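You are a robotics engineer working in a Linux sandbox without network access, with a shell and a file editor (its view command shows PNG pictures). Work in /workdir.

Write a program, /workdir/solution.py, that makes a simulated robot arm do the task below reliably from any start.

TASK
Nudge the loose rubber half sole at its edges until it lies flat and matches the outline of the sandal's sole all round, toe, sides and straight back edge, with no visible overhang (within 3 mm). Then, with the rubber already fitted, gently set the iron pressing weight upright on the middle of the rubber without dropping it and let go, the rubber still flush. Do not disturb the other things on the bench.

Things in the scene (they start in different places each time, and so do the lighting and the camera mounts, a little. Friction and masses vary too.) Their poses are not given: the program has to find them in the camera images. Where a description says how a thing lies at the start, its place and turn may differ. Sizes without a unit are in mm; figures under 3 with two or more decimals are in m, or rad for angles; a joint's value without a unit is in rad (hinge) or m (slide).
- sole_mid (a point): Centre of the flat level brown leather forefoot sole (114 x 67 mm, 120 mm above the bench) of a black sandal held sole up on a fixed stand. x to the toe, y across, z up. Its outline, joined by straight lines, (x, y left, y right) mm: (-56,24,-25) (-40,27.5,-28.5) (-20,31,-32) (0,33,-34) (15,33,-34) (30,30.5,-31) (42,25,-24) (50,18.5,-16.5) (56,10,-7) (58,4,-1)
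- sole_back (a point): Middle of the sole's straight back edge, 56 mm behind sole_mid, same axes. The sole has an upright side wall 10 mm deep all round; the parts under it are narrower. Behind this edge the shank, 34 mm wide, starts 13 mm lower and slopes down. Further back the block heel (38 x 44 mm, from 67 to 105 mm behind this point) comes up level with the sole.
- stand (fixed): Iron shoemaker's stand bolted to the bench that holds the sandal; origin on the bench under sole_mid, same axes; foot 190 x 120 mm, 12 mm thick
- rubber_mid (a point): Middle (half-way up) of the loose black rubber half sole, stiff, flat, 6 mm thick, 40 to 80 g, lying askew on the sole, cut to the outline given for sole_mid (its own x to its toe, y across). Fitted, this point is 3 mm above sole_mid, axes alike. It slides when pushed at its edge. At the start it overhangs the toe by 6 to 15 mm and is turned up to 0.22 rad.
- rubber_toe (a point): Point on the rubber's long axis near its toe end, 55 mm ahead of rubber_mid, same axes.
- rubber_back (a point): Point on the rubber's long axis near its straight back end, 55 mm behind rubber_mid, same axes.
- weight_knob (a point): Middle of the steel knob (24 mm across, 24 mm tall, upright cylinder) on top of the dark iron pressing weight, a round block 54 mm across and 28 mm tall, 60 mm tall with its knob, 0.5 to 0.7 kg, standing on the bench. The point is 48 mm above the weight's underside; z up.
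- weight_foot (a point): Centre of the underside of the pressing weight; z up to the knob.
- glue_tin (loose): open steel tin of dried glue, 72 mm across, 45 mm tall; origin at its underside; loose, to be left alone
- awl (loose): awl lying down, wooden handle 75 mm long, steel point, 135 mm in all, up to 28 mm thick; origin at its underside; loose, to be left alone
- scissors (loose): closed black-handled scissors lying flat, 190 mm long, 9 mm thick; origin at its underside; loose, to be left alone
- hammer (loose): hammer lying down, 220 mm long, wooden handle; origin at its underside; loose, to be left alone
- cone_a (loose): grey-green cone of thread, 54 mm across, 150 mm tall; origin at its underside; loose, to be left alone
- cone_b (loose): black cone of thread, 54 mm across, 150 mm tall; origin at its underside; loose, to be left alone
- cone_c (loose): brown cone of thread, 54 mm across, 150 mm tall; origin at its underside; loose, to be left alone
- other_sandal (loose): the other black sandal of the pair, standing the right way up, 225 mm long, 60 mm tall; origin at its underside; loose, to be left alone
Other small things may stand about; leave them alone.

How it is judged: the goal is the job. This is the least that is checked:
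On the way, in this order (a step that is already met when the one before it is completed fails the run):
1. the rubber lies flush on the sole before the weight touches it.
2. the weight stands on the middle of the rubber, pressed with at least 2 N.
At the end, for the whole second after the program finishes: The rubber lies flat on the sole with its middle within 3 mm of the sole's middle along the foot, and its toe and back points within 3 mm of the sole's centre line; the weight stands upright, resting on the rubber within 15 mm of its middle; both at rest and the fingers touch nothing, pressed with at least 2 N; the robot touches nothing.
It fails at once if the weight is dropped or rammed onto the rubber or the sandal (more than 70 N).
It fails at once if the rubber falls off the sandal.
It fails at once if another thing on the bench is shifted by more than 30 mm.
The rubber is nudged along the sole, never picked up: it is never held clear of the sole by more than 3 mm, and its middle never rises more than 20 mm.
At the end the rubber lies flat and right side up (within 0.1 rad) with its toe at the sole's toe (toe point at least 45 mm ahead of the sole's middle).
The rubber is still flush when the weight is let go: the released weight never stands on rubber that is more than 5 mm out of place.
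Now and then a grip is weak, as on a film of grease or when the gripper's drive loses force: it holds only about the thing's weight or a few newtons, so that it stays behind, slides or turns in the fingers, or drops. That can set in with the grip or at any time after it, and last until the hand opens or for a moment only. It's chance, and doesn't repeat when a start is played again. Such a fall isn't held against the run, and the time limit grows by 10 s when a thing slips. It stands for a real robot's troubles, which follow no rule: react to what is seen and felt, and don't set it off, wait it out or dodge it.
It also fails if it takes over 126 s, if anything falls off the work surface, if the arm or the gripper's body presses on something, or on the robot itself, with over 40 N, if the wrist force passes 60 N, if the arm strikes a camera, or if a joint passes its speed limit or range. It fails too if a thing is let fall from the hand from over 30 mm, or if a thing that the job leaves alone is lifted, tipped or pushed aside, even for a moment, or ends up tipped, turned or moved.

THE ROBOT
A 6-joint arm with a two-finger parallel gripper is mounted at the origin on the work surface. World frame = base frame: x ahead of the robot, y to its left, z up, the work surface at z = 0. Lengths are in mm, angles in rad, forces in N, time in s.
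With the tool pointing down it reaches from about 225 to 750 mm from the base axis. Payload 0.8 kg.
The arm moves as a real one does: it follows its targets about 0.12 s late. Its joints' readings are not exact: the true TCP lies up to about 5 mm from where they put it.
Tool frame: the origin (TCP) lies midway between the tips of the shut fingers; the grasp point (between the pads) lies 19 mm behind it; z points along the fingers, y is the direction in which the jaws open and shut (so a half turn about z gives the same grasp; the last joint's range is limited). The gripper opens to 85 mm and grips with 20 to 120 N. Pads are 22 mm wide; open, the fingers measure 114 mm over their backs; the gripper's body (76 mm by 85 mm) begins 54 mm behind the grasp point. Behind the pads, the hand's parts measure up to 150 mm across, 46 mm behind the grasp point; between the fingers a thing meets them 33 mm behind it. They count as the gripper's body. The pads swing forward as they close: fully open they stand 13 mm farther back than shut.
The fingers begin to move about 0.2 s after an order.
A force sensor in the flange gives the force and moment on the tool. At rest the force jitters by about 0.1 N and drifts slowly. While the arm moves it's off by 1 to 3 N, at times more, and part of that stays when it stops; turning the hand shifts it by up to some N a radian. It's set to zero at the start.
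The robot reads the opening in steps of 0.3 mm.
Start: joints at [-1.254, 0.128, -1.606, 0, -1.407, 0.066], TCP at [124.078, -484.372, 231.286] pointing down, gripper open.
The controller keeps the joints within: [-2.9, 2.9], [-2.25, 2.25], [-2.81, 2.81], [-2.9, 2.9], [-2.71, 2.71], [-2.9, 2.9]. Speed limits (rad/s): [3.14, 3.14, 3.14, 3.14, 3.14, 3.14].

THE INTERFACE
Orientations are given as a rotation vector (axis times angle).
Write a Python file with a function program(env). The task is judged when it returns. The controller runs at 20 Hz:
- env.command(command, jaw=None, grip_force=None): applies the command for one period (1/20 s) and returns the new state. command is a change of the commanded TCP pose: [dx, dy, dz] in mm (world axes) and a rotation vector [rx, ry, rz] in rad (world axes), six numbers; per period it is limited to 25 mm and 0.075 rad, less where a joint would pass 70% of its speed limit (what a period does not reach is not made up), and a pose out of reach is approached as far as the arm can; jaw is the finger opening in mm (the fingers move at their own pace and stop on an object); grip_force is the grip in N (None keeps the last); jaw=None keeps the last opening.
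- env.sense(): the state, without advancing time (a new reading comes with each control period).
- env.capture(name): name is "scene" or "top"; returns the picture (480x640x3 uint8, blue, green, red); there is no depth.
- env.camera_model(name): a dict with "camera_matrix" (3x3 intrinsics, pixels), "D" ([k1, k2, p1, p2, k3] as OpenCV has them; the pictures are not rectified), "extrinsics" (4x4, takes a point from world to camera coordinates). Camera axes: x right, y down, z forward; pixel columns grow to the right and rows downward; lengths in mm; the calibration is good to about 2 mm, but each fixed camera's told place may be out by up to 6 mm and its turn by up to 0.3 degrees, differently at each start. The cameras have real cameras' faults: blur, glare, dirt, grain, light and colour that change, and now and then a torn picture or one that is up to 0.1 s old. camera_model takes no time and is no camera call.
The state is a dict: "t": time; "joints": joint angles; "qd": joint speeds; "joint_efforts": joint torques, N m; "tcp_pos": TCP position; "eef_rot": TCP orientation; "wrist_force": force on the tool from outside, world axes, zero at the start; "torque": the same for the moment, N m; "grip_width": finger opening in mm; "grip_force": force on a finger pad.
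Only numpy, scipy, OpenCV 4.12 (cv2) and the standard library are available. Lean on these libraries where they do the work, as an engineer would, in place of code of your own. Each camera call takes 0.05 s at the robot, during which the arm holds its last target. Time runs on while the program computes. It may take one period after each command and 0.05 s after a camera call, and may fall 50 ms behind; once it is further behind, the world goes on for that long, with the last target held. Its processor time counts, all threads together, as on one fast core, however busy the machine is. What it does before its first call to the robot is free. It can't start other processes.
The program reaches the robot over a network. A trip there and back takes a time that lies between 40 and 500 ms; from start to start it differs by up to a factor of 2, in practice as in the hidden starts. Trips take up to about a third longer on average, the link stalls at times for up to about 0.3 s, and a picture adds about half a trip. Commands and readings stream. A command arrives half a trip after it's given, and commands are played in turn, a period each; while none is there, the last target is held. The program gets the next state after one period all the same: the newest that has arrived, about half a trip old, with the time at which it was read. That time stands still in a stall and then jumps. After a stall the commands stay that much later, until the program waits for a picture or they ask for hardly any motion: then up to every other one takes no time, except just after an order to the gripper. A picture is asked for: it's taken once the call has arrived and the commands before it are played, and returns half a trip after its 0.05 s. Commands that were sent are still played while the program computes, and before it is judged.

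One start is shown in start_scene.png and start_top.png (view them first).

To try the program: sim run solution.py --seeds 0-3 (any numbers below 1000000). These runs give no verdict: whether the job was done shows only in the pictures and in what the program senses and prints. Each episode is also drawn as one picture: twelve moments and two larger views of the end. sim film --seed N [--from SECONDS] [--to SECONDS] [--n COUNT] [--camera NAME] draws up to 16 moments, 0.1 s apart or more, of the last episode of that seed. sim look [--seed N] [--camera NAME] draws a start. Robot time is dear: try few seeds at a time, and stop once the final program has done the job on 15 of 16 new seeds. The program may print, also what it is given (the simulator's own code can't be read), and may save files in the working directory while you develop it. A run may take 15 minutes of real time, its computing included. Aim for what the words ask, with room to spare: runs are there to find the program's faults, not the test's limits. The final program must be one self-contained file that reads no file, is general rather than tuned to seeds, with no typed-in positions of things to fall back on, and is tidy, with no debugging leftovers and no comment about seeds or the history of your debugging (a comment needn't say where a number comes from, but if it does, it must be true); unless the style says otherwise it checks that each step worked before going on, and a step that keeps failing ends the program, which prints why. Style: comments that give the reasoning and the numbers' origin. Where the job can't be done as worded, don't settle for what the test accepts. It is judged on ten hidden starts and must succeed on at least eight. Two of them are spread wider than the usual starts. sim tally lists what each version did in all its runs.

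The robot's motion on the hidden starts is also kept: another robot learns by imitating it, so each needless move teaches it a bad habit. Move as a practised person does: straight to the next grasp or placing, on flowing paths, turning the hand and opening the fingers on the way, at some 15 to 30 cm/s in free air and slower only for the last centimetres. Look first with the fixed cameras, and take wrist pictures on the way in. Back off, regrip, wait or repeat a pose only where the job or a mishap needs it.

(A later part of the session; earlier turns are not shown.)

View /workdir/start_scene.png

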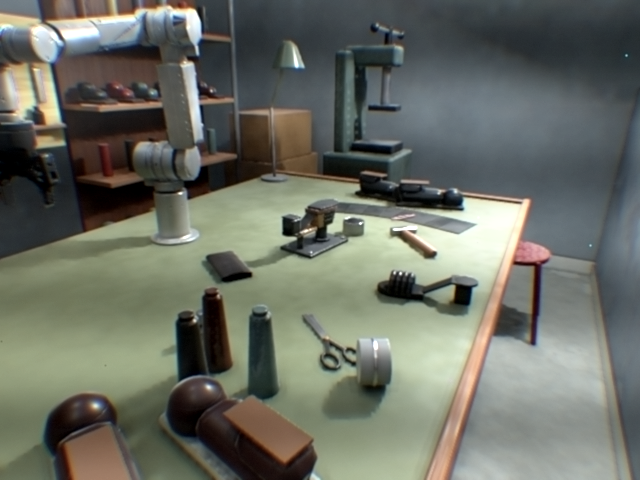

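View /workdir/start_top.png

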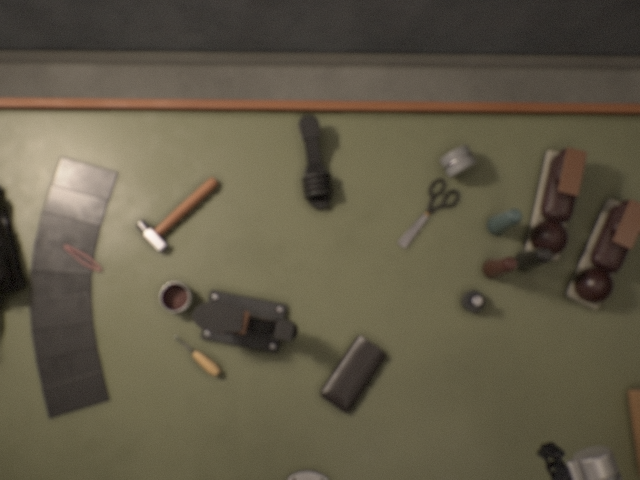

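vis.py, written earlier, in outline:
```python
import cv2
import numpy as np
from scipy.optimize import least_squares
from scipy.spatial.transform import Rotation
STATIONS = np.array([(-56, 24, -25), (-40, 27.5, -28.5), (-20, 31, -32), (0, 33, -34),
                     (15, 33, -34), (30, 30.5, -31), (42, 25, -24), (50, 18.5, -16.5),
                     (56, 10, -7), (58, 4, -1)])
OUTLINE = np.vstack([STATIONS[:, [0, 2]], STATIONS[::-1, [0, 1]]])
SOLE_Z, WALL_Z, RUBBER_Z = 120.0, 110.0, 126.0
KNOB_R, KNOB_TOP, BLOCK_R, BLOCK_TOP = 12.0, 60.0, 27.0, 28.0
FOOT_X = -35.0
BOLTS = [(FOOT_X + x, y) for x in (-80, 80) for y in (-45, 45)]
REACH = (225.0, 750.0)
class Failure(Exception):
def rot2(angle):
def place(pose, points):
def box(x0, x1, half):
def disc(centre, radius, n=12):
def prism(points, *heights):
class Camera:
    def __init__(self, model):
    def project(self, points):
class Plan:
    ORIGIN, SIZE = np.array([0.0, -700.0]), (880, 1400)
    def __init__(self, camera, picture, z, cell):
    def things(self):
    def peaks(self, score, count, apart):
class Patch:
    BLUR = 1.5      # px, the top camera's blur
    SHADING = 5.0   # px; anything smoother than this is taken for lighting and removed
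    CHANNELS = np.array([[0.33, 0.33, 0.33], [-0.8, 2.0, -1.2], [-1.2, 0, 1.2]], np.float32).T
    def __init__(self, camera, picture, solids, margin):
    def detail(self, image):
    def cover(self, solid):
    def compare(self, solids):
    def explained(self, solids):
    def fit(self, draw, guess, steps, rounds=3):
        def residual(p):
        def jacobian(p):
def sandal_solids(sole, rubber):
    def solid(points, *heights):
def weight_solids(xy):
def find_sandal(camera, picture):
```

```bash
cd /workdir; cat > arm0.py <<'E'

LOG=[]
class Arm:
    def __init__(s,env):
        s.env=env;s.s=env.sense();s.p=s.s['tcp_pos'].copy();s.R=Rotation.from_rotvec(s.s['eef_rot']);s.jaw=85.;s.tag=''
    def step(s,p,R,jaw=None,f=None):
        if jaw is not None:s.jaw=jaw
        s.s=s.env.command(np.r_[p-s.p,(R*s.R.inv()).as_rotvec()],s.jaw,f);s.p=np.array(p);s.R=R;LOG.append((s.tag,s.p,s.jaw,s.s))
    def move(s,p,R=None,v=200,jaw=None):
        p0,R0,j0=s.p,s.R,s.jaw;R=R0 if R is None else R;d=(R*R0.inv()).as_rotvec();jaw=j0 if jaw is None else jaw
        n=int(max(np.linalg.norm(p-p0)/v*30,np.linalg.norm(d)*35,6))
        for i in range(1,n+1):
            u=i/n;u=u*u*(3-2*u);s.step(p0+(p-p0)*u,Rotation.from_rotvec(d*u)*R0,j0+(jaw-j0)*u)
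    def wait(s,n):
        for i in range(n):s.step(s.p,s.R)
def down(yaw): return Rotation.from_euler('z',yaw)*Rotation.from_euler('x',np.pi)
def program(env):
    import pickle
    cam=Camera(env.camera_model('top'));im=env.capture('top').astype(np.float32)
    so,ru,_=find_sandal(cam,im);print(so,ru)
    a=Arm(env);W=lambda x,y,z:np.r_[place(so,[x,y]),z];R=down(so[2]-np.pi)
    a.step(a.p,a.R,85,20)
    y=place(ru,[-56,0])[1]/3
    a.move(W(-53,y,190),R,250);a.tag='down';a.move(W(-53,y,103),v=80);a.wait(12)
    a.tag='close';f0=a.s['wrist_force'].copy()
    for j in np.arange(85,44,-1.):
        a.step(a.p,a.R,j)
        if np.linalg.norm(a.s['wrist_force']-f0)>15:break
    a.wait(15);a.tag='centre'
    n=np.r_[rot2(so[2])[:,1],0]
    for i in range(60):
        f=(a.s['wrist_force']-f0)@n;a.step(a.p+n*np.clip(f*.01,-.2,.2),a.R,45)
    a.wait(10);yc=((a.p[:2]-so[:2])@rot2(so[2]))[1];print('yc',yc,a.s['grip_width'])
    ims=[env.capture('scene')]
    a.tag='open';a.step(a.p,a.R,85);a.wait(15);a.tag='over'
    a.move(W(-53,yc,135));a.move(W(90,yc,135),jaw=44);a.move(W(90,yc,106));a.wait(12);f0=a.s['wrist_force'].copy();a.tag='push'
    for i in range(150):
        a.step(a.p-np.r_[rot2(so[2])[:,0],0]*(0.8 if i<25 else .25),a.R)
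        if np.linalg.norm(a.s['wrist_force']-f0)>4:break
    a.tag='hold';a.wait(15);ims.append(env.capture('scene'));a.tag='away'
    a.move(a.p+np.r_[rot2(so[2])[:,0]*10,80]);a.move(np.array([350,400,220.]));a.wait(8)
    im2=env.capture('top').astype(np.float32)
    pa=Patch(cam,im2,sandal_solids(so,np.zeros(3)),10);print(pa.fit(lambda p:sandal_solids(so,p),np.zeros(3)+[1,0,0],(.4,.4,.008)))
    pickle.dump((so,ru,LOG,ims,im,im2),open(f'log{int(so[0])}.pk','wb'))
E
cat vis.py arm0.py > probe1.py; sim run probe1.py --seeds 0-1; cat > pl.py <<'E'
import pickle,sys,numpy as np
from vis import *
so,ru,L=pickle.load(open(sys.argv[1],'rb'))[:3];R=rot2(so[2])
np.set_printoptions(suppress=True,linewidth=200,precision=2,floatmode='fixed')
loc=lambda p:np.r_[(p[:2]-so[:2])@R,p[2]];vec=lambda p:np.r_[p[:2]@R,p[2]]
for i,(tag,p,j,s) in enumerate(L):
    if i%int(sys.argv[2])==0 and (len(sys.argv)<4 or tag in sys.argv[3:]):print(f"{tag:6} {s['t']:.2f}",loc(p),loc(s['tcp_pos']),f"j{j:.1f} w{s['grip_width']:.1f} g{s['grip_force']:.1f}",vec(s['wrist_force']),vec(s['torque']))
E
ls log*; python3 pl.py log583.pk 2
```

```text
seed 0: ran (31.36 s, 1.99 s of it while the program computed)
  peaks (forces smoothed over 0.04 s; joint_speed as a share of its limit): {'wrist_N': 15.73, 'joint_speed': 0.24}
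  printed:
    [0.07, 0.12, 0.43, 0.16, 0.03, 0.04] [583.11728616 230.10888564   1.42964933] [10.07407028 -3.69593697 -0.060451  ]
    yc 2.2032309584752476 56.028
    [-2.85475242  0.29190336 -0.03407273]
seed 1: ran (33.78 s, 2.86 s of it while the program computed)
  peaks (forces smoothed over 0.04 s; joint_speed as a share of its limit): {'wrist_N': 15.25, 'joint_speed': 0.17}
  printed:
    [0.49, 0.17, 0.08, 0.08, 0.03, 0.02] [613.83564437 -71.39978967   1.77106376] [ 8.46274389  5.13965088 -0.14578096]
    yc 0.6081627841798785 59.16
    [-0.17966133  5.39740941 -0.10294952]
seed 0 drawn, picture: /workdir/pics/film_14_0.png
seed 1 drawn, picture: /workdir/pics/film_14_1.png
2 run
log583.pk
log613.pk
       2.15 [-771.62  354.08  230.86] [-771.63  354.07  230.87] j85.0 w85.3 g0.0 [ 0.06 -0.14 -0.17] [-0.00  0.02  0.00]
       2.28 [-770.70  353.62  230.81] [-771.63  354.08  230.87] j85.0 w85.3 g0.0 [-0.18 -0.03 -0.06] [-0.01  0.00 -0.00]
       2.37 [-767.99  352.29  230.66] [-771.62  354.08  230.86] j85.0 w85.3 g0.0 [ 0.13  0.09 -0.16] [-0.01 -0.00 -0.01]
       2.47 [-763.55  350.10  230.41] [-771.62  354.07  230.86] j85.0 w85.3 g0.0 [ 0.11 -0.20 -0.08] [-0.01 -0.01 -0.01]
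       2.55 [-757.48  347.11  230.06] [-771.63  354.07  230.87] j85.0 w85.3 g0.0 [-0.07 -0.15 -0.24] [0.00 0.01 0.01]
       2.65 [-749.86  343.35  229.63] [-771.55  354.00  231.19] j85.0 w85.3 g0.0 [ 0.06 -0.44 -0.27] [-0.01  0.00 -0.01]
       2.77 [-740.75  338.86  229.11] [-770.18  353.38  231.29] j85.0 w84.9 g0.0 [ 0.44  0.02 -0.65] [-0.01  0.01 -0.00]
       2.87 [-730.23  333.68  228.51] [-766.97  351.76  230.98] j85.0 w84.9 g0.0 [-0.76  0.50 -0.07] [0.01 0.04 0.00]
       2.95 [-718.39  327.84  227.84] [-762.91  349.70  230.74] j85.0 w84.9 g0.0 [0.00 0.02 0.39] [0.01 0.01 0.01]
       3.08 [-705.31  321.39  227.09] [-754.73  345.54  230.32] j85.0 w84.9 g0.0 [0.28 0.12 0.03] [0.01 0.01 0.01]
       3.14 [-691.05  314.37  226.28] [-749.40  342.86  230.03] j85.0 w84.9 g0.0 [-0.82  0.41 -0.15] [ 0.02  0.03 -0.02]
       3.27 [-675.70  306.80  225.41] [-737.67  337.01  229.39] j85.0 w84.9 g0.0 [-0.22  0.14  0.49] [0.02 0.01 0.01]
       3.33 [-659.34  298.74  224.48] [-731.46  333.94  229.04] j85.0 w84.9 g0.0 [-0.86 -0.48 -0.45] [ 0.02  0.03 -0.01]
       3.48 [-642.04  290.21  223.50] [-712.37  324.50  227.95] j85.0 w84.9 g0.0 [ 0.51  0.36 -0.36] [0.01 0.00 0.00]
       3.54 [-623.89  281.26  222.46] [-704.57  320.65  227.52] j85.0 w84.9 g0.0 [-0.42 -0.19 -1.26] [ 0.02 -0.00 -0.01]
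       3.68 [-604.95  271.93  221.39] [-684.00  310.52  226.37] j85.0 w84.9 g0.0 [-0.21 -0.03 -0.06] [0.01 0.01 0.00]
       3.76 [-585.31  262.25  220.27] [-672.24  304.72  225.72] j85.0 w84.9 g0.0 [-0.38 -0.43  0.55] [-0.04  0.00 -0.01]
       3.87 [-565.05  252.27  219.12] [-654.27  295.87  224.70] j85.0 w84.9 g0.0 [ 0.20 -0.31 -0.78] [ 0.01 -0.01 -0.01]
       3.98 [-544.25  242.01  217.93] [-635.85  286.85  223.68] j85.0 w84.9 g0.0 [-0.43  0.06 -0.31] [-0.02 -0.00 -0.00]
       4.07 [-522.97  231.53  216.73] [-619.79  278.87  222.77] j85.0 w84.9 g0.0 [-0.68 -0.10  0.93] [-0.00  0.04 -0.00]
       4.17 [-501.31  220.85  215.49] [-599.25  268.79  221.59] j85.0 w84.9 g0.0 [-1.14 -0.29 -0.10] [-0.02  0.02 -0.02]
       4.27 [-479.33  210.02  214.24] [-581.10  259.87  220.56] j85.0 w84.9 g0.0 [-0.84 -0.37 -0.03] [ 0.00  0.02 -0.00]
       4.38 [-457.12  199.07  212.98] [-559.01  248.99  219.32] j85.0 w84.9 g0.0 [0.73 0.55 0.12] [-0.00  0.00  0.00]
       4.44 [-434.76  188.05  211.71] [-545.11  242.15  218.53] j85.0 w84.9 g0.0 [-0.86 -0.50 -0.27] [-0.01  0.03 -0.01]
       4.58 [-412.31  176.99  210.43] [-514.91  227.29  216.82] j85.0 w84.9 g0.0 [-0.43 -0.67 -0.25] [-0.01  0.02 -0.01]
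       4.67 [-389.87  165.93  209.16] [-496.79  218.39  215.79] j85.0 w84.9 g0.0 [-0.96 -0.54 -0.98] [-0.01 -0.03  0.00]
       4.78 [-367.50  154.90  207.88] [-471.08  205.76  214.41] j85.0 w84.9 g0.0 [-0.75  0.09 -0.61] [0.01 0.03 0.02]
       4.88 [-345.29  143.96  206.62] [-450.65  195.92  213.46] j85.0 w84.9 g0.0 [-0.66 -0.74 -0.21] [-0.02  0.01  0.01]
       4.97 [-323.32  133.12  205.37] [-428.15  185.50  211.65] j85.0 w84.9 g0.0 [-0.82 -0.76 -0.58] [-0.02 -0.01 -0.00]
       5.08 [-301.65  122.45  204.14] [-403.89  173.58  210.26] j85.0 w84.9 g0.0 [-0.04 -0.60 -1.28] [-0.03 -0.00  0.01]
       5.15 [-280.38  111.96  202.93] [-388.98  166.24  209.44] j85.0 w84.9 g0.0 [-1.02  1.28 -0.96] [-0.03  0.02 -0.00]
       5.28 [-259.57  101.71  201.75] [-359.25  151.64  207.78] j85.0 w84.9 g0.0 [-0.77 -1.51 -0.73] [-0.03 -0.01 -0.00]
       5.38 [-239.31   91.72  200.59] [-339.00  141.69  206.65] j85.0 w84.9 g0.0 [ 0.15 -0.73 -0.15] [-0.04 -0.01 -0.01]
       5.48 [-219.67   82.04  199.48] [-315.38  130.06  205.33] j85.0 w84.9 g0.0 [-1.10 -0.78 -0.36] [-0.05 -0.01  0.01]
       5.58 [-200.74   72.71  198.40] [-293.89  119.50  204.13] j85.0 w84.9 g0.0 [-0.52 -0.21  0.28] [-0.05  0.02 -0.01]
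       5.66 [-182.58   63.76  197.37] [-278.04  111.71  203.24] j85.0 w84.9 g0.0 [-0.03 -1.63  0.14] [-0.07  0.02 -0.03]
       5.78 [-165.29   55.24  196.39] [-253.92   99.86  201.89] j85.0 w84.9 g0.0 [-1.11 -1.32 -0.13] [-0.05  0.03  0.01]
       5.88 [-148.92   47.17  195.45] [-232.20   89.19  200.68] j85.0 w84.9 g0.0 [-1.39 -1.41  0.87] [-0.05  0.01  0.01]
       5.97 [-133.57   39.61  194.58] [-214.42   80.45  199.68] j85.0 w84.9 g0.0 [-0.57 -1.63  0.63] [-0.06 -0.00 -0.00]
       6.06 [-119.32   32.58  193.77] [-198.74   72.67  198.80] j85.0 w84.9 g0.0 [ 0.01 -1.86 -0.37] [-0.06  0.00 -0.01]
       6.17 [-106.23   26.13  193.03] [-179.09   62.69  197.70] j85.0 w84.9 g0.0 [-0.80 -1.20  0.49] [-0.08  0.01  0.00]
       6.24 [-94.39  20.30 192.35] [-166.17   56.35  196.98] j85.0 w84.9 g0.0 [-0.41 -0.43 -0.26] [-0.03 -0.01  0.01]
       6.38 [-83.88  15.11 191.76] [-144.50   45.72  195.76] j85.0 w84.9 g0.0 [-0.33 -1.98 -0.50] [-0.05 -0.01 -0.00]
       6.47 [-74.77  10.62 191.24] [-129.45   38.34  194.90] j85.0 w84.9 g0.0 [-0.16 -1.00  0.11] [-0.07 -0.01 -0.01]
       6.58 [-67.14   6.86 190.80] [-114.40   30.94  194.04] j85.0 w84.9 g0.0 [-0.75 -0.92 -0.31] [-0.04 -0.01 -0.00]
       6.68 [-61.07   3.87 190.46] [-101.75   24.73  193.33] j85.0 w84.9 g0.0 [-0.34 -2.56  0.04] [-0.05 -0.00  0.00]
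       6.78 [-56.64   1.69 190.21] [-90.38  19.15 192.68] j85.0 w84.9 g0.0 [-0.99 -1.03 -0.23] [-0.05  0.00 -0.01]
       6.88 [-53.92   0.35 190.05] [-80.49  14.08 192.16] j85.0 w84.9 g0.0 [-0.24 -2.29  0.71] [-0.08  0.02 -0.01]
       6.98 [-53.00  -0.10 190.00] [-72.01   9.55 191.64] j85.0 w84.9 g0.0 [-0.22 -1.46 -0.20] [-0.02 -0.01 -0.00]
down   7.08 [-53.00  -0.10 189.02] [-65.60   6.14 191.17] j85.0 w84.9 g0.0 [-0.18 -1.65  0.35] [-0.06 -0.01 -0.01]
down   7.17 [-53.00  -0.10 186.26] [-60.51   3.48 190.80] j85.0 w84.9 g0.0 [ 0.29 -1.81  0.67] [-0.06 -0.02 -0.01]
down   7.28 [-53.00  -0.10 181.97] [-56.01   1.16 190.52] j85.0 w84.9 g0.0 [-0.40 -2.07 -0.35] [-0.07  0.01 -0.02]
down   7.38 [-53.00  -0.10 176.41] [-54.11   0.19 190.41] j85.0 w84.9 g0.0 [-0.41 -2.01 -0.26] [-0.07  0.03  0.01]
down   7.45 [-53.00  -0.10 169.82] [-53.59  -0.11 190.31] j85.0 w84.9 g0.0 [-0.79 -1.99 -0.34] [-0.07  0.01 -0.02]
down   7.58 [-53.00  -0.10 162.47] [-53.39  -0.42 189.48] j85.0 w84.9 g0.0 [-0.17 -1.98 -0.31] [-0.07  0.02 -0.02]
down   7.67 [-53.00  -0.10 154.61] [-53.24  -0.68 186.65] j85.0 w84.9 g0.0 [ 0.00 -1.57 -0.43] [-0.06 -0.01  0.00]
down   7.78 [-53.00  -0.10 146.50] [-53.39  -0.42 180.62] j85.0 w84.9 g0.0 [ 0.42 -1.86 -0.38] [-0.07 -0.00  0.01]
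down   7.88 [-53.00  -0.10 138.39] [-53.43  -0.33 174.92] j85.0 w84.9 g0.0 [ 0.19 -1.80  0.36] [-0.06  0.00 -0.01]
down   7.98 [-53.00  -0.10 130.53] [-53.42  -0.28 167.37] j85.0 w84.9 g0.0 [-0.65 -1.23  0.19] [-0.07  0.01  0.01]
down   8.07 [-53.00  -0.10 123.18] [-53.37  -0.23 161.07] j85.0 w84.9 g0.0 [ 0.01 -1.22  0.03] [-0.06  0.01  0.02]
down   8.18 [-53.00  -0.10 116.59] [-53.33  -0.21 152.46] j85.0 w84.9 g0.0 [-0.07 -1.15  0.10] [-0.06  0.02 -0.00]
down   8.28 [-53.00  -0.10 111.03] [-53.34  -0.20 144.34] j85.0 w84.9 g0.0 [-0.18 -1.86  0.20] [-0.06  0.01  0.02]
down   8.38 [-53.00  -0.10 106.74] [-53.34  -0.19 135.65] j85.0 w84.9 g0.0 [-0.35 -1.03  0.41] [-0.06 -0.01  0.00]
down   8.48 [-53.00  -0.10 103.98] [-53.34  -0.18 127.99] j85.0 w84.9 g0.0 [-0.67 -1.84  0.37] [-0.07 -0.01  0.00]
down   8.57 [-53.00  -0.10 103.00] [-53.33  -0.18 121.52] j85.0 w84.9 g0.0 [-0.71 -1.71 -0.71] [-0.05  0.02  0.01]
down   8.68 [-53.00  -0.10 103.00] [-53.33  -0.17 115.26] j85.0 w84.9 g0.0 [-0.70 -1.92 -0.43] [-0.08  0.01  0.01]
down   8.78 [-53.00  -0.10 103.00] [-53.34  -0.17 109.73] j85.0 w84.9 g0.0 [-0.22 -2.41 -0.06] [-0.07  0.02 -0.01]
down   8.88 [-53.00  -0.10 103.00] [-53.34  -0.16 106.31] j85.0 w84.9 g0.0 [-0.33 -1.51 -0.72] [-0.04  0.00 -0.02]
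down   8.93 [-53.00  -0.10 103.00] [-53.35  -0.16 104.99] j85.0 w84.9 g0.0 [-0.53 -1.54  0.23] [-0.07  0.00  0.01]
down   9.03 [-53.00  -0.10 103.00] [-53.34  -0.17 103.64] j85.0 w84.9 g0.0 [-1.02 -1.43  0.17] [-0.06  0.04  0.00]
down   9.17 [-53.00  -0.10 103.00] [-53.28  -0.27 103.55] j85.0 w84.9 g0.0 [-0.83 -1.32  0.02] [-0.03  0.01 -0.01]
close  9.28 [-53.00  -0.10 103.00] [-53.27  -0.28 103.55] j84.0 w84.9 g0.0 [-0.67 -1.29  0.21] [-0.05  0.01 -0.00]
close  9.38 [-53.00  -0.10 103.00] [-53.27  -0.29 103.56] j82.0 w84.9 g0.0 [-0.72 -1.45  0.11] [-0.03  0.03  0.00]
close  9.45 [-53.00  -0.10 103.00] [-53.27  -0.29 103.55] j80.0 w84.9 g0.0 [-0.80 -1.34 -0.06] [-0.05  0.03  0.00]
close  9.58 [-53.00  -0.10 103.00] [-53.29  -0.26 103.52] j78.0 w84.9 g0.0 [-0.85 -1.23  0.09] [-0.05  0.03 -0.01]
close  9.68 [-53.00  -0.10 103.00] [-53.32  -0.21 103.47] j76.0 w84.9 g0.0 [-0.97 -1.33  0.06] [-0.05  0.03 -0.01]
close  9.77 [-53.00  -0.10 103.00] [-53.32  -0.22 103.47] j74.0 w84.9 g0.0 [-0.96 -1.03  0.22] [-0.03  0.03 -0.00]
close  9.88 [-53.00  -0.10 103.00] [-53.32  -0.22 103.47] j72.0 w82.5 g0.0 [-1.12 -1.47  0.11] [-0.05  0.02 -0.00]
close  9.98 [-53.00  -0.10 103.00] [-53.33  -0.20 103.42] j70.0 w80.4 g0.0 [-1.02 -1.39  0.19] [-0.08  0.05 -0.00]
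close  10.05 [-53.00  -0.10 103.00] [-53.32  -0.19 103.39] j68.0 w79.0 g0.0 [-1.10 -1.19  0.01] [-0.05  0.03 -0.02]
close  10.18 [-53.00  -0.10 103.00] [-53.32  -0.20 103.39] j66.0 w76.2 g0.0 [-0.89 -1.63  0.15] [-0.06  0.02 -0.00]
close  10.28 [-53.00  -0.10 103.00] [-53.32  -0.20 103.40] j64.0 w74.5 g0.0 [-0.79 -1.81  0.19] [-0.08  0.05 -0.00]
close  10.34 [-53.00  -0.10 103.00] [-53.33  -0.20 103.39] j62.0 w73.1 g0.0 [-0.94 -1.63  0.15] [-0.06  0.02 -0.02]
close  10.47 [-53.00  -0.10 103.00] [-53.32  -0.19 103.38] j60.0 w70.6 g0.0 [-0.77 -1.74  0.25] [-0.07  0.02 -0.00]
close  10.55 [-53.00  -0.10 103.00] [-53.32  -0.19 103.39] j58.0 w69.3 g0.0 [-0.52 -1.60  0.15] [-0.07  0.03  0.00]
close  10.67 [-53.00  -0.10 103.00] [-53.33  -0.18 103.38] j56.0 w67.2 g0.0 [-0.61 -1.70  0.28] [-0.06  0.01  0.00]
close  10.78 [-53.00  -0.10 103.00] [-53.33  -0.20 103.39] j54.0 w64.7 g0.0 [-0.55 -1.56  0.33] [-0.06  0.00 -0.01]
close  10.88 [-53.00  -0.10 103.00] [-53.32  -0.20 103.39] j52.0 w62.6 g0.0 [-0.54 -1.55  0.35] [-0.05  0.03  0.01]
close  10.95 [-53.00  -0.10 103.00] [-53.31  -0.02 103.43] j50.0 w61.2 g2.0 [-0.81  2.12  4.35] [0.79 0.05 0.06]
close  11.08 [-53.00  -0.10 103.00] [-53.38   1.20 103.34] j48.0 w58.5 g4.7 [-2.05  7.69  8.21] [1.89 0.11 0.12]
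close  11.18 [-53.00  -0.10 103.00] [-53.36   1.91 103.51] j47.0 w56.4 g12.3 [-2.50  9.00 13.72] [2.23 0.29 0.15]
close  11.25 [-53.00  -0.10 103.00] [-53.37   1.96 103.66] j47.0 w56.0 g20.5 [-2.19  7.62 10.87] [1.96 0.18 0.12]
close  11.38 [-53.00  -0.10 103.00] [-53.36   1.96 103.66] j47.0 w56.0 g20.5 [-2.39  7.99 10.21] [1.95 0.24 0.12]
close  11.47 [-53.00  -0.10 103.00] [-53.36   1.95 103.67] j47.0 w56.0 g20.5 [-2.28  7.77 10.12] [1.93 0.22 0.11]
close  11.57 [-53.00  -0.10 103.00] [-53.36   1.96 103.67] j47.0 w56.0 g20.5 [-2.21  7.78 10.33] [1.94 0.22 0.14]
close  11.68 [-53.00  -0.10 103.00] [-53.37   1.96 103.67] j47.0 w56.0 g20.5 [-2.13  7.73 10.42] [1.95 0.22 0.13]
close  11.78 [-53.00  -0.10 103.00] [-53.37   1.95 103.67] j47.0 w56.0 g20.5 [-2.20  7.65 10.34] [1.95 0.23 0.12]
close  11.88 [-53.00  -0.10 103.00] [-53.36   1.96 103.67] j47.0 w56.0 g20.5 [-2.31  7.89 10.25] [1.94 0.23 0.13]
centre 11.97 [-53.00   0.08 103.00] [-53.37   1.96 103.66] j45.0 w56.0 g20.5 [-2.13  7.86 10.26] [1.92 0.23 0.13]
centre 12.05 [-53.00   0.26 103.00] [-53.37   1.96 103.66] j45.0 w56.0 g20.5 [-2.30  7.93 10.23] [1.92 0.21 0.12]
centre 12.18 [-53.00   0.44 103.00] [-53.37   1.96 103.67] j45.0 w56.0 g20.5 [-2.43  7.73 10.26] [1.93 0.23 0.13]
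centre 12.28 [-53.00   0.62 103.00] [-53.37   1.97 103.66] j45.0 w56.0 g20.5 [-2.46  7.67 10.16] [1.93 0.22 0.12]
centre 12.38 [-53.00   0.81 103.00] [-53.37   1.96 103.67] j45.0 w56.0 g20.5 [-2.03  7.74  9.80] [1.93 0.22 0.12]
centre 12.48 [-53.00   0.98 103.00] [-53.37   1.98 103.68] j45.0 w56.0 g20.3 [-1.90  5.83  8.85] [1.62 0.16 0.11]
centre 12.53 [-53.00   1.12 103.00] [-53.37   1.99 103.67] j45.0 w56.0 g20.3 [-1.83  5.64  8.58] [1.55 0.17 0.11]
centre 12.68 [-53.00   1.25 103.00] [-53.36   1.99 103.69] j45.0 w56.0 g20.3 [-1.76  4.62  8.16] [1.45 0.15 0.11]
centre 12.78 [-53.00   1.37 103.00] [-53.37   2.01 103.68] j45.0 w56.0 g20.2 [-1.57  4.04  7.86] [1.34 0.14 0.10]
centre 12.88 [-53.00   1.47 103.00] [-53.36   2.00 103.69] j45.0 w56.0 g20.2 [-1.48  3.16  7.76] [1.25 0.14 0.11]
centre 12.98 [-53.00   1.56 103.00] [-53.36   2.01 103.69] j45.0 w56.0 g20.2 [-1.55  2.66  7.55] [1.17 0.15 0.15]
centre 13.07 [-53.00   1.63 103.00] [-53.36   2.01 103.69] j45.0 w56.0 g20.1 [-1.51  1.96  7.03] [1.11 0.13 0.14]
centre 13.15 [-53.00   1.70 103.00] [-53.36   2.02 103.69] j45.0 w56.0 g20.1 [-1.52  1.56  7.08] [1.06 0.13 0.12]
centre 13.23 [-53.00   1.76 103.00] [-53.36   2.02 103.69] j45.0 w56.0 g20.1 [-1.30  1.33  6.82] [1.01 0.12 0.11]
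centre 13.37 [-53.00   1.81 103.00] [-53.35   2.03 103.69] j45.0 w56.0 g20.1 [-1.34  1.18  6.74] [0.96 0.10 0.12]
centre 13.45 [-53.00   1.86 103.00] [-53.35   2.03 103.70] j45.0 w56.0 g20.1 [-1.27  1.12  6.71] [0.92 0.08 0.12]
centre 13.57 [-53.00   1.90 103.00] [-53.35   2.03 103.70] j45.0 w56.0 g20.1 [-1.24  0.93  6.42] [0.89 0.09 0.12]
centre 13.68 [-53.00   1.94 103.00] [-53.36   2.03 103.70] j45.0 w56.0 g20.0 [-1.08  0.35  6.34] [0.87 0.10 0.12]
centre 13.78 [-53.00   1.97 103.00] [-53.36   2.04 103.70] j45.0 w56.0 g20.0 [-1.00  0.25  6.27] [0.85 0.08 0.12]
centre 13.84 [-53.00   2.01 103.00] [-53.35   2.04 103.70] j45.0 w56.0 g20.0 [-1.21  0.11  6.07] [0.82 0.05 0.11]
centre 13.98 [-53.00   2.03 103.00] [-53.36   2.04 103.70] j45.0 w56.0 g20.0 [-1.08 -0.04  6.23] [0.79 0.07 0.12]
centre 14.06 [-53.00   2.06 103.00] [-53.36   2.04 103.70] j45.0 w56.0 g20.0 [-0.98 -0.07  6.07] [0.78 0.07 0.12]
centre 14.18 [-53.00   2.08 103.00] [-53.35   2.04 103.70] j45.0 w56.0 g20.0 [-0.89 -0.13  5.97] [0.76 0.05 0.11]
< truncated lines 139-148 >
...84 -0.83  5.58] [0.67 0.03 0.10]
centre 15.28 [-53.00   2.20 103.00] [-53.36   2.05 103.71] j45.0 w56.0 g20.0 [-1.02 -1.08  5.56] [0.66 0.03 0.12]
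centre 15.35 [-53.00   2.20 103.00] [-53.36   2.05 103.71] j45.0 w56.0 g20.0 [-1.10 -0.97  5.73] [0.66 0.05 0.12]
open   15.99 [-53.00   2.20 103.00] [-53.35   2.05 103.70] j85.0 w56.0 g20.0 [-0.99 -0.87  5.61] [0.67 0.03 0.13]
open   16.09 [-53.00   2.20 103.00] [-53.35   2.05 103.70] j85.0 w56.0 g20.0 [-0.97 -0.94  5.69] [0.67 0.03 0.13]
open   16.18 [-53.00   2.20 103.00] [-53.35   2.04 103.71] j85.0 w56.0 g20.0 [-0.93 -0.91  5.64] [0.66 0.03 0.12]
open   16.27 [-53.00   2.20 103.00] [-53.35   2.05 103.70] j85.0 w56.0 g20.0 [-1.15 -1.01  5.66] [0.67 0.04 0.10]
open   16.36 [-53.00   2.20 103.00] [-53.36   2.05 103.70] j85.0 w56.0 g20.0 [-0.78 -1.06  5.60] [0.65 0.04 0.11]
open   16.49 [-53.00   2.20 103.00] [-53.37   1.98 103.05] j85.0 w66.8 g0.0 [-0.38 -2.09 -0.37] [-0.06  0.03 -0.00]
open   16.59 [-53.00   2.20 103.00] [-53.46   2.13 102.85] j85.0 w80.0 g0.0 [-0.47 -2.00 -0.39] [-0.07  0.00 -0.00]
open   16.67 [-53.00   2.20 103.00] [-53.45   2.14 102.84] j85.0 w84.9 g0.0 [-0.21 -1.94 -0.38] [-0.06 -0.01  0.01]
over   16.79 [-53.00   2.20 111.30] [-53.40   2.16 102.84] j85.0 w84.9 g0.0 [-0.40 -1.86 -0.75] [-0.07  0.01  0.03]
over   16.89 [-53.00   2.20 126.70] [-53.37   2.17 102.85] j85.0 w84.9 g0.0 [-0.35 -2.07 -0.52] [-0.04 -0.01 -0.01]
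over   16.98 [-53.00   2.20 135.00] [-53.36   2.16 102.91] j85.0 w84.9 g0.0 [-0.20 -2.15 -0.20] [-0.06  0.02  0.00]
over   17.09 [-49.36   2.20 135.00] [-53.37   2.18 103.37] j84.0 w84.9 g0.0 [-0.15 -2.21 -0.10] [-0.09 -0.00  0.00]
over   17.18 [-39.41   2.20 135.00] [-53.99   3.29 108.58] j81.1 w84.9 g0.0 [ 0.02 -1.11 -1.79] [-0.05 -0.01  0.01]
over   17.27 [-24.65   2.20 135.00] [-53.78   2.94 120.39] j76.9 w84.9 g0.0 [-0.72 -1.81 -0.22] [-0.07  0.04  0.00]
over   17.37 [ -6.55   2.20 135.00] [-52.95   1.42 133.50] j71.7 w84.9 g0.0 [-0.84 -1.97  0.36] [-0.09  0.05 -0.02]
over   17.48 [ 13.40   2.20 135.00] [-51.11   1.41 136.69] j66.0 w84.9 g0.0 [-1.36 -1.67 -0.95] [-0.05  0.07 -0.02]
over   17.57 [ 33.72   2.20 135.00] [-45.29   1.93 136.25] j60.1 w84.6 g0.0 [-0.60 -1.29 -1.14] [-0.05  0.07  0.01]
over   17.69 [ 52.93   2.20 135.00] [-30.55   1.95 135.71] j54.6 w81.4 g0.0 [-0.36 -0.74 -0.27] [-0.04  0.01  0.00]
over   17.78 [ 69.54   2.20 135.00] [-14.91   1.95 135.52] j49.9 w78.0 g0.0 [-0.83 -1.46  0.24] [-0.08  0.03  0.00]
over   17.88 [ 82.08   2.20 135.00] [  4.06   2.05 135.39] j46.3 w73.1 g0.0 [ 0.90 -2.12 -0.44] [-0.06 -0.06  0.01]
over   17.99 [ 89.06   2.20 135.00] [ 22.21   2.26 135.24] j44.3 w66.8 g0.0 [ 0.07 -1.04 -0.48] [-0.06  0.02 -0.01]
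over   18.07 [ 90.00   2.20 132.85] [ 38.06   2.23 135.34] j44.0 w63.7 g0.0 [ 0.28 -1.56 -0.21] [-0.07  0.01  0.03]
over   18.16 [ 90.00   2.20 120.50] [ 53.79   2.24 135.29] j44.0 w58.8 g0.0 [-0.51 -1.28 -1.14] [-0.06  0.00  0.00]
over   18.26 [ 90.00   2.20 108.15] [ 70.27   2.41 135.10] j44.0 w53.2 g0.0 [-0.52 -1.55 -0.36] [-0.06 -0.01 -0.01]
over   18.38 [ 90.00   2.20 106.00] [ 84.10   2.58 134.92] j44.0 w48.0 g0.0 [ 0.64 -1.89  0.65] [-0.07 -0.04 -0.01]
over   18.48 [ 90.00   2.20 106.00] [ 89.55   2.51 134.63] j44.0 w45.2 g0.0 [-0.10 -2.14  0.03] [-0.09 -0.05  0.01]
over   18.57 [ 90.00   2.20 106.00] [ 90.21   2.04 131.61] j44.0 w44.2 g0.0 [-0.16 -1.54  1.16] [-0.07  0.02  0.01]
over   18.68 [ 90.00   2.20 106.00] [ 90.38   1.86 119.60] j44.0 w43.8 g0.0 [ 0.02 -2.27 -0.29] [-0.07 -0.00  0.02]
over   18.79 [ 90.00   2.20 106.00] [ 89.57   2.76 108.69] j44.0 w43.8 g0.0 [-0.14 -1.86 -0.31] [-0.06 -0.02 -0.00]
over   18.88 [ 90.00   2.20 106.00] [ 89.43   2.66 106.08] j44.0 w43.8 g0.0 [-0.70 -2.25 -0.28] [-0.08  0.02 -0.00]
push   18.98 [ 89.20   2.20 106.00] [ 89.53   2.34 106.10] j44.0 w43.8 g0.0 [-0.85 -2.25 -0.11] [-0.08  0.02  0.02]
push   19.09 [ 87.60   2.20 106.00] [ 89.55   2.27 106.07] j44.0 w43.8 g0.0 [-0.97 -2.24 -0.15] [-0.08  0.03 -0.00]
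push   19.19 [ 86.00   2.20 106.00] [ 89.55   2.23 106.08] j44.0 w43.8 g0.0 [-0.64 -2.09 -0.19] [-0.08  0.02 -0.00]
push   19.29 [ 84.40   2.20 106.00] [ 89.55   2.21 106.07] j44.0 w43.8 g0.0 [-0.82 -2.08 -0.24] [-0.07 -0.00  0.00]
push   19.37 [ 82.80   2.20 106.00] [ 89.51   2.13 106.09] j44.0 w43.8 g0.0 [-0.77 -1.80 -0.54] [-0.05  0.01  0.00]
push   19.49 [ 81.20   2.20 106.00] [ 88.21   1.89 106.38] j44.0 w43.8 g0.0 [-0.33 -2.19 -0.12] [-0.06  0.00 -0.01]
push   19.59 [ 79.60   2.20 106.00] [ 86.47   1.97 106.42] j44.0 w43.8 g0.0 [ 0.47 -1.93 -0.17] [-0.07 -0.01  0.02]
push   19.64 [ 78.00   2.20 106.00] [ 85.61   1.99 106.43] j44.0 w43.8 g0.0 [ 0.52 -1.61  0.20] [-0.07 -0.00  0.01]
push   19.77 [ 76.40   2.20 106.00] [ 83.44   2.02 106.46] j44.0 w43.8 g0.0 [-0.13 -1.60 -0.05] [-0.06 -0.00  0.00]
push   19.88 [ 74.80   2.20 106.00] [ 81.70   2.05 106.44] j44.0 w43.8 g0.0 [-0.13 -1.30 -0.40] [-0.06 -0.00  0.01]
push   19.98 [ 73.20   2.20 106.00] [ 80.23   2.06 106.43] j44.0 w43.8 g0.0 [-0.41 -1.64 -0.00] [-0.06 -0.01  0.01]
push   20.08 [ 71.60   2.20 106.00] [ 78.52   2.07 106.43] j44.0 w43.8 g0.0 [ 0.47 -1.53 -0.54] [-0.06 -0.03 -0.00]
push   20.17 [ 70.00   2.20 106.00] [ 77.19   2.08 106.43] j44.0 w43.8 g0.0 [-0.18 -1.73 -0.01] [-0.07 -0.01  0.00]
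push   20.27 [ 69.50   2.20 106.00] [ 75.45   2.09 106.43] j44.0 w43.8 g0.0 [-0.64 -1.87 -0.59] [-0.06  0.01  0.01]
push   20.39 [ 69.00   2.20 106.00] [ 73.59   2.09 106.42] j44.0 w43.8 g0.0 [-0.34 -1.90  0.10] [-0.07 -0.01 -0.01]
push   20.47 [ 68.50   2.20 106.00] [ 72.39   2.09 106.43] j44.0 w43.8 g0.0 [-0.32 -2.09 -0.37] [-0.09 -0.01  0.03]
push   20.57 [ 68.00   2.20 106.00] [ 70.66   2.09 106.42] j44.0 w43.8 g0.0 [-0.10 -2.04 -0.21] [-0.07  0.01 -0.00]
push   20.69 [ 67.50   2.20 106.00] [ 69.39   2.08 106.45] j44.0 w43.8 g0.0 [-0.07 -2.19 -0.34] [-0.07  0.01  0.00]
push   20.79 [ 67.00   2.20 106.00] [ 68.89   2.06 106.45] j44.0 w43.8 g0.0 [-0.09 -1.84 -0.14] [-0.07 -0.01  0.02]
push   20.89 [ 66.50   2.20 106.00] [ 68.43   2.09 106.41] j44.0 w43.8 g0.0 [-0.37 -1.62 -0.20] [-0.03 -0.01 -0.01]
push   20.98 [ 66.00   2.20 106.00] [ 68.02   2.11 106.39] j44.0 w43.8 g0.0 [-0.07 -1.68 -0.41] [-0.06 -0.01  0.01]
push   21.05 [ 65.50   2.20 106.00] [ 67.64   2.11 106.40] j44.0 w43.8 g0.0 [-0.17 -1.43 -0.18] [-0.04 -0.00 -0.00]
push   21.13 [ 65.00   2.20 106.00] [ 67.22   2.11 106.41] j44.0 w43.8 g0.0 [-0.03 -1.64 -0.26] [-0.04 -0.01 -0.01]
push   21.29 [ 64.50   2.20 106.00] [ 66.41   2.09 106.42] j44.0 w43.8 g0.0 [ 0.35 -1.62 -0.18] [-0.06 -0.02 -0.01]
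push   21.39 [ 64.00   2.20 106.00] [ 65.91   2.10 106.41] j44.0 w43.8 g0.0 [ 0.01 -1.46  0.30] [-0.07 -0.01  0.00]
push   21.48 [ 63.50   2.20 106.00] [ 65.45   2.10 106.42] j44.0 w43.8 g0.0 [ 0.31 -1.47 -0.16] [-0.03 -0.02  0.02]
push   21.59 [ 63.00   2.20 106.00] [ 64.90   2.09 106.42] j44.0 w43.8 g0.0 [ 0.10 -1.83 -0.67] [-0.05 -0.02  0.02]
push   21.63 [ 62.50   2.20 106.00] [ 64.72   2.09 106.42] j44.0 w43.8 g0.1 [ 0.26 -1.82 -0.80] [-0.08 -0.04  0.01]
push   21.79 [ 62.00   2.20 106.00] [ 63.97   2.09 106.44] j44.0 w43.8 g0.1 [ 0.90 -1.92 -0.39] [-0.08 -0.07  0.04]
push   21.88 [ 61.50   2.20 106.00] [ 63.54   2.09 106.43] j44.0 w43.8 g0.1 [ 0.07 -1.80 -0.42] [-0.09 -0.05 -0.00]
push   21.97 [ 61.00   2.20 106.00] [ 63.07   2.09 106.43] j44.0 w43.8 g0.1 [ 0.46 -1.58 -0.13] [-0.07 -0.06  0.02]
push   22.07 [ 60.50   2.20 106.00] [ 62.51   2.09 106.43] j44.0 w43.8 g0.1 [ 0.26 -1.60 -0.06] [-0.07 -0.05  0.01]
push   22.15 [ 60.00   2.20 106.00] [ 62.13   2.09 106.43] j44.0 w43.8 g0.1 [ 0.37 -1.53 -0.44] [-0.06 -0.07  0.03]
push   22.15 [ 59.50   2.20 106.00] [ 62.13   2.09 106.43] j44.0 w43.8 g0.1 [ 0.37 -1.53 -0.44] [-0.06 -0.07  0.03]
push   22.39 [ 59.00   2.20 106.00] [ 60.91   2.10 106.42] j44.0 w43.8 g0.1 [ 0.44 -1.65 -0.32] [-0.07 -0.07  0.01]
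push   22.49 [ 58.50   2.20 106.00] [ 60.50   2.10 106.42] j44.0 w43.8 g0.1 [ 0.41 -1.74 -0.31] [-0.07 -0.05  0.01]
push   22.59 [ 58.00   2.20 106.00] [ 60.38   2.09 106.42] j44.0 w43.8 g0.1 [ 0.40 -1.82  0.00] [-0.07 -0.07  0.02]
push   22.68 [ 57.50   2.20 106.00] [ 60.09   2.09 106.41] j44.0 w43.8 g0.1 [ 0.23 -1.90 -0.43] [-0.06 -0.06  0.01]
push   22.77 [ 57.00   2.20 106.00] [ 59.69   2.11 106.40] j44.0 w43.8 g0.1 [ 0.30 -1.85 -0.16] [-0.06 -0.06  0.02]
push   22.88 [ 56.50   2.20 106.00] [ 59.07   2.10 106.41] j44.0 w43.8 g0.1 [ 0.81 -1.87 -0.25] [-0.08 -0.07  0.02]
push   22.95 [ 56.00   2.20 106.00] [ 58.73   2.10 106.42] j44.0 w43.8 g0.1 [ 0.48 -1.74 -0.14] [-0.05 -0.04  0.01]
push   23.09 [ 55.50   2.20 106.00] [ 58.02   2.10 106.42] j44.0 w43.8 g0.1 [-0.29 -1.95  0.01] [-0.09 -0.04  0.02]
push   23.17 [ 55.00   2.20 106.00] [ 57.65   2.10 106.42] j44.0 w43.8 g0.1 [ 0.09 -1.77 -0.40] [-0.08 -0.06  0.03]
push   23.28 [ 54.50   2.20 106.00] [ 57.07   2.09 106.42] j44.0 w43.8 g0.1 [ 0.01 -1.40 -0.24] [-0.08 -0.05  0.01]
push   23.38 [ 54.00   2.20 106.00] [ 56.61   2.10 106.41] j44.0 w43.8 g0.1 [ 0.38 -1.57 -0.31] [-0.07 -0.05  0.03]
push   23.49 [ 53.50   2.20 106.00] [ 56.03   2.10 106.41] j44.0 w43.8 g0.1 [ 0.72 -1.79 -0.06] [-0.06 -0.05  0.03]
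push   23.56 [ 53.00   2.20 106.00] [ 55.70   2.10 106.42] j44.0 w43.8 g0.1 [ 0.21 -2.05 -0.12] [-0.06 -0.05  0.00]
push   23.66 [ 52.50   2.20 106.00] [ 55.20   2.10 106.42] j44.0 w43.8 g0.1 [-0.31 -1.61 -0.35] [-0.08 -0.03  0.01]
push   23.78 [ 52.00   2.20 106.00] [ 54.58   2.10 106.42] j44.0 w43.8 g0.1 [-0.04 -1.93 -0.05] [-0.08 -0.03  0.01]
push   23.89 [ 51.50   2.20 106.00] [ 54.04   2.10 106.42] j44.0 w43.8 g0.1 [-0.06 -1.82 -0.59] [-0.05 -0.05 -0.00]
push   23.98 [ 51.00   2.20 106.00] [ 53.61   2.10 106.42] j44.0 w43.8 g0.1 [-0.08 -1.57 -0.74] [-0.05 -0.06  0.00]
push   24.06 [ 50.50   2.20 106.00] [ 53.20   2.10 106.41] j44.0 w43.8 g0.1 [ 0.02 -1.83 -1.02] [-0.08 -0.03  0.01]
push   24.06 [ 50.00   2.20 106.00] [ 53.20   2.10 106.41] j44.0 w43.8 g0.1 [ 0.02 -1.83 -1.02] [-0.08 -0.03  0.01]
push   24.06 [ 49.50   2.20 106.00] [ 53.20   2.10 106.41] j44.0 w43.8 g0.1 [ 0.02 -1.83 -1.02] [-0.08 -0.03  0.01]
push   24.36 [ 49.00   2.20 106.00] [ 51.70   2.10 106.41] j44.0 w43.8 g0.1 [-0.12 -2.09 -0.21] [-0.08 -0.04  0.01]
push   24.48 [ 48.50   2.20 106.00] [ 51.10   2.11 106.42] j44.0 w43.8 g0.1 [-0.12 -1.66 -0.42] [-0.10 -0.04  0.02]
push   24.59 [ 48.00   2.20 106.00] [ 50.75   2.10 106.41] j44.0 w43.8 g0.1 [ 0.41 -1.78  0.37] [-0.08 -0.06  0.04]
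push   24.68 [ 47.50   2.20 106.00] [ 50.57   2.08 106.44] j44.0 w43.8 g0.6 [ 1.82 -1.14 -0.19] [-0.02 -0.29 -0.02]
push   24.79 [ 47.00   2.20 106.00] [ 50.39   2.18 106.47] j44.0 w43.8 g0.9 [ 2.36 -0.95 -0.31] [-0.02 -0.46 -0.05]
push   24.86 [ 46.50   2.20 106.00] [ 50.23   2.27 106.49] j44.0 w43.8 g1.1 [ 3.23 -1.41 -0.48] [-0.00 -0.58 -0.07]
hold   24.96 [ 46.50   2.20 106.00] [ 50.04   2.36 106.53] j44.0 w43.8 g1.6 [ 4.40 -0.76 -0.72] [ 0.02 -0.83 -0.09]
hold   25.09 [ 46.50   2.20 106.00] [ 49.81   2.49 106.57] j44.0 w43.8 g2.1 [ 6.00 -1.00 -1.14] [ 0.03 -1.09 -0.14]
hold   25.18 [ 46.50   2.20 106.00] [ 49.68   2.57 106.59] j44.0 w43.8 g2.4 [ 6.44 -0.90 -1.17] [ 0.08 -1.20 -0.16]
hold   25.27 [ 46.50   2.20 106.00] [ 49.55   2.65 106.61] j44.0 w43.8 g2.6 [ 6.74 -0.94 -1.35] [ 0.05 -1.31 -0.17]
hold   25.38 [ 46.50   2.20 106.00] [ 49.39   2.76 106.64] j44.0 w43.8 g2.8 [ 7.70 -0.94 -1.06] [ 0.07 -1.44 -0.18]
hold   25.44 [ 46.50   2.20 106.00] [ 49.29   2.82 106.66] j44.0 w43.8 g3.0 [ 8.27 -0.91 -1.23] [ 0.06 -1.54 -0.17]
hold   25.58 [ 46.50   2.20 106.00] [ 49.17   2.92 106.67] j44.0 w43.8 g3.0 [ 8.29 -1.07 -1.23] [ 0.08 -1.55 -0.19]
away   26.22 [ 46.70   2.20 107.57] [ 49.17   2.93 106.68] j44.0 w43.8 g3.0 [ 8.26 -0.79 -1.02] [ 0.06 -1.55 -0.20]
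away   26.31 [ 48.06   2.20 118.50] [ 49.18   2.93 106.68] j44.0 w43.8 g3.0 [ 8.08 -0.99 -1.07] [ 0.07 -1.55 -0.20]
away   26.42 [ 50.26   2.20 136.09] [ 49.18   2.92 106.68] j44.0 w43.8 g3.0 [ 8.18 -0.98 -0.97] [ 0.06 -1.55 -0.19]
away   26.52 [ 52.74   2.20 155.91] [ 49.17   2.92 106.69] j44.0 w43.8 g3.0 [ 8.35 -0.81 -1.20] [ 0.06 -1.55 -0.18]
away   26.62 [ 54.94   2.20 173.50] [ 48.94   3.18 107.02] j44.0 w43.8 g4.3 [ 8.05 -2.91 -7.90] [-0.31 -1.61 -0.04]
away   26.71 [ 56.30   2.20 184.43] [ 48.62   3.48 110.80] j44.0 w43.8 g5.7 [  7.77  -6.30 -13.41] [-0.81 -1.59  0.14]
away   26.82 [ 56.65   2.67 186.06] [ 47.08   3.32 128.27] j44.0 w43.8 g0.0 [-1.52 -0.20 -0.40] [-0.04  0.07 -0.00]
away   26.89 [ 57.76   6.25 186.55] [ 48.66   1.93 143.89] j44.0 w43.8 g0.0 [ 0.91 -1.56 -0.92] [-0.06 -0.02  0.01]
away   26.92 [ 59.89  13.05 187.46] [ 49.30   1.64 149.00] j44.0 w43.8 g0.0 [-0.01 -1.62 -0.86] [-0.07  0.03  0.00]
away   26.92 [ 62.90  22.69 188.76] [ 49.30   1.64 149.00] j44.0 w43.8 g0.0 [-0.01 -1.62 -0.86] [-0.07  0.03  0.00]
away   27.22 [ 66.69  34.80 190.39] [ 54.79   1.34 185.56] j44.0 w43.8 g0.0 [ 0.05 -1.53 -0.11] [-0.05 -0.02 -0.00]
away   27.32 [ 71.12  48.99 192.30] [ 55.17   2.18 185.68] j44.0 w43.8 g0.0 [-0.22 -2.05 -0.90] [-0.07  0.00 -0.00]
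away   27.42 [ 76.09  64.88 194.44] [ 56.02   3.37 186.15] j44.0 w43.8 g0.0 [-0.29 -2.32  0.14] [-0.11 -0.00  0.01]
away   27.52 [ 81.47  82.09 196.76] [ 57.49   8.10 186.92] j44.0 w43.8 g0.0 [ 0.13 -2.55  0.19] [-0.11  0.03 -0.01]
away   27.62 [ 87.14 100.26 199.20] [ 60.17  15.90 188.06] j44.0 w43.8 g0.0 [-0.10 -1.93 -0.12] [-0.07  0.01  0.01]
away   27.72 [ 93.00 118.99 201.73] [ 63.63  26.46 189.65] j44.0 w43.8 g0.0 [-0.10 -1.95 -0.69] [-0.09  0.02  0.01]
away   27.77 [ 98.91 137.91 204.27] [ 65.99  33.68 190.70] j44.0 w43.8 g0.0 [-0.19 -1.74 -0.01] [-0.06  0.01 -0.01]
away   27.91 [104.76 156.64 206.80] [ 72.04  52.74 193.37] j44.0 w43.8 g0.0 [-1.40 -3.15 -0.27] [-0.07  0.01 -0.01]
away   27.99 [110.44 174.81 209.24] [ 76.25  66.12 195.22] j44.0 w43.8 g0.0 [-0.14 -2.07 -0.20] [-0.07  0.01  0.01]
away   28.10 [115.82 192.02 211.56] [ 82.11  84.84 197.77] j44.0 w43.8 g0.0 [-0.41 -2.49  0.24] [-0.08 -0.01  0.01]
away   28.20 [120.79 207.92 213.70] [ 87.81 103.07 200.26] j44.0 w43.8 g0.0 [-0.31 -1.17 -0.68] [-0.06 -0.01 -0.02]
away   28.32 [125.22 222.10 215.61] [ 94.64 124.97 203.24] j44.0 w43.8 g0.0 [-0.08 -1.50 -0.07] [-0.08  0.00 -0.01]
away   28.41 [129.00 234.21 217.24] [100.03 142.28 205.58] j44.0 w43.8 g0.0 [-1.37 -1.25 -0.01] [-0.06  0.01  0.00]
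away   28.42 [132.02 243.85 218.54] [100.53 143.86 205.80] j44.0 w43.8 g0.0 [-0.79 -0.54  0.54] [-0.07  0.00 -0.01]
away   28.42 [134.14 250.65 219.45] [100.53 143.86 205.80] j44.0 w43.8 g0.0 [-0.79 -0.54  0.54] [-0.07  0.00 -0.01]
away   28.70 [135.26 254.23 219.94] [116.37 194.39 212.63] j44.0 w43.8 g0.0 [-0.42 -1.88  0.70] [-0.06 -0.01  0.02]
away   28.82 [135.41 254.70 220.00] [122.27 212.20 215.00] j44.0 w43.8 g0.0 [-1.15 -1.12 -0.99] [ 0.00 -0.03  0.01]
away   28.92 [135.41 254.70 220.00] [125.37 222.33 216.34] j44.0 w43.8 g0.0 [-0.50 -2.30 -0.43] [-0.08  0.01 -0.01]
away   29.02 [135.41 254.70 220.00] [128.19 231.77 217.27] j44.0 w43.8 g0.0 [ 0.28 -2.38  0.21] [-0.05  0.00  0.02]
away   29.10 [135.41 254.70 220.00] [130.62 240.09 218.34] j44.0 w43.8 g0.0 [-0.38 -2.21  0.17] [-0.05  0.02 -0.01]
```

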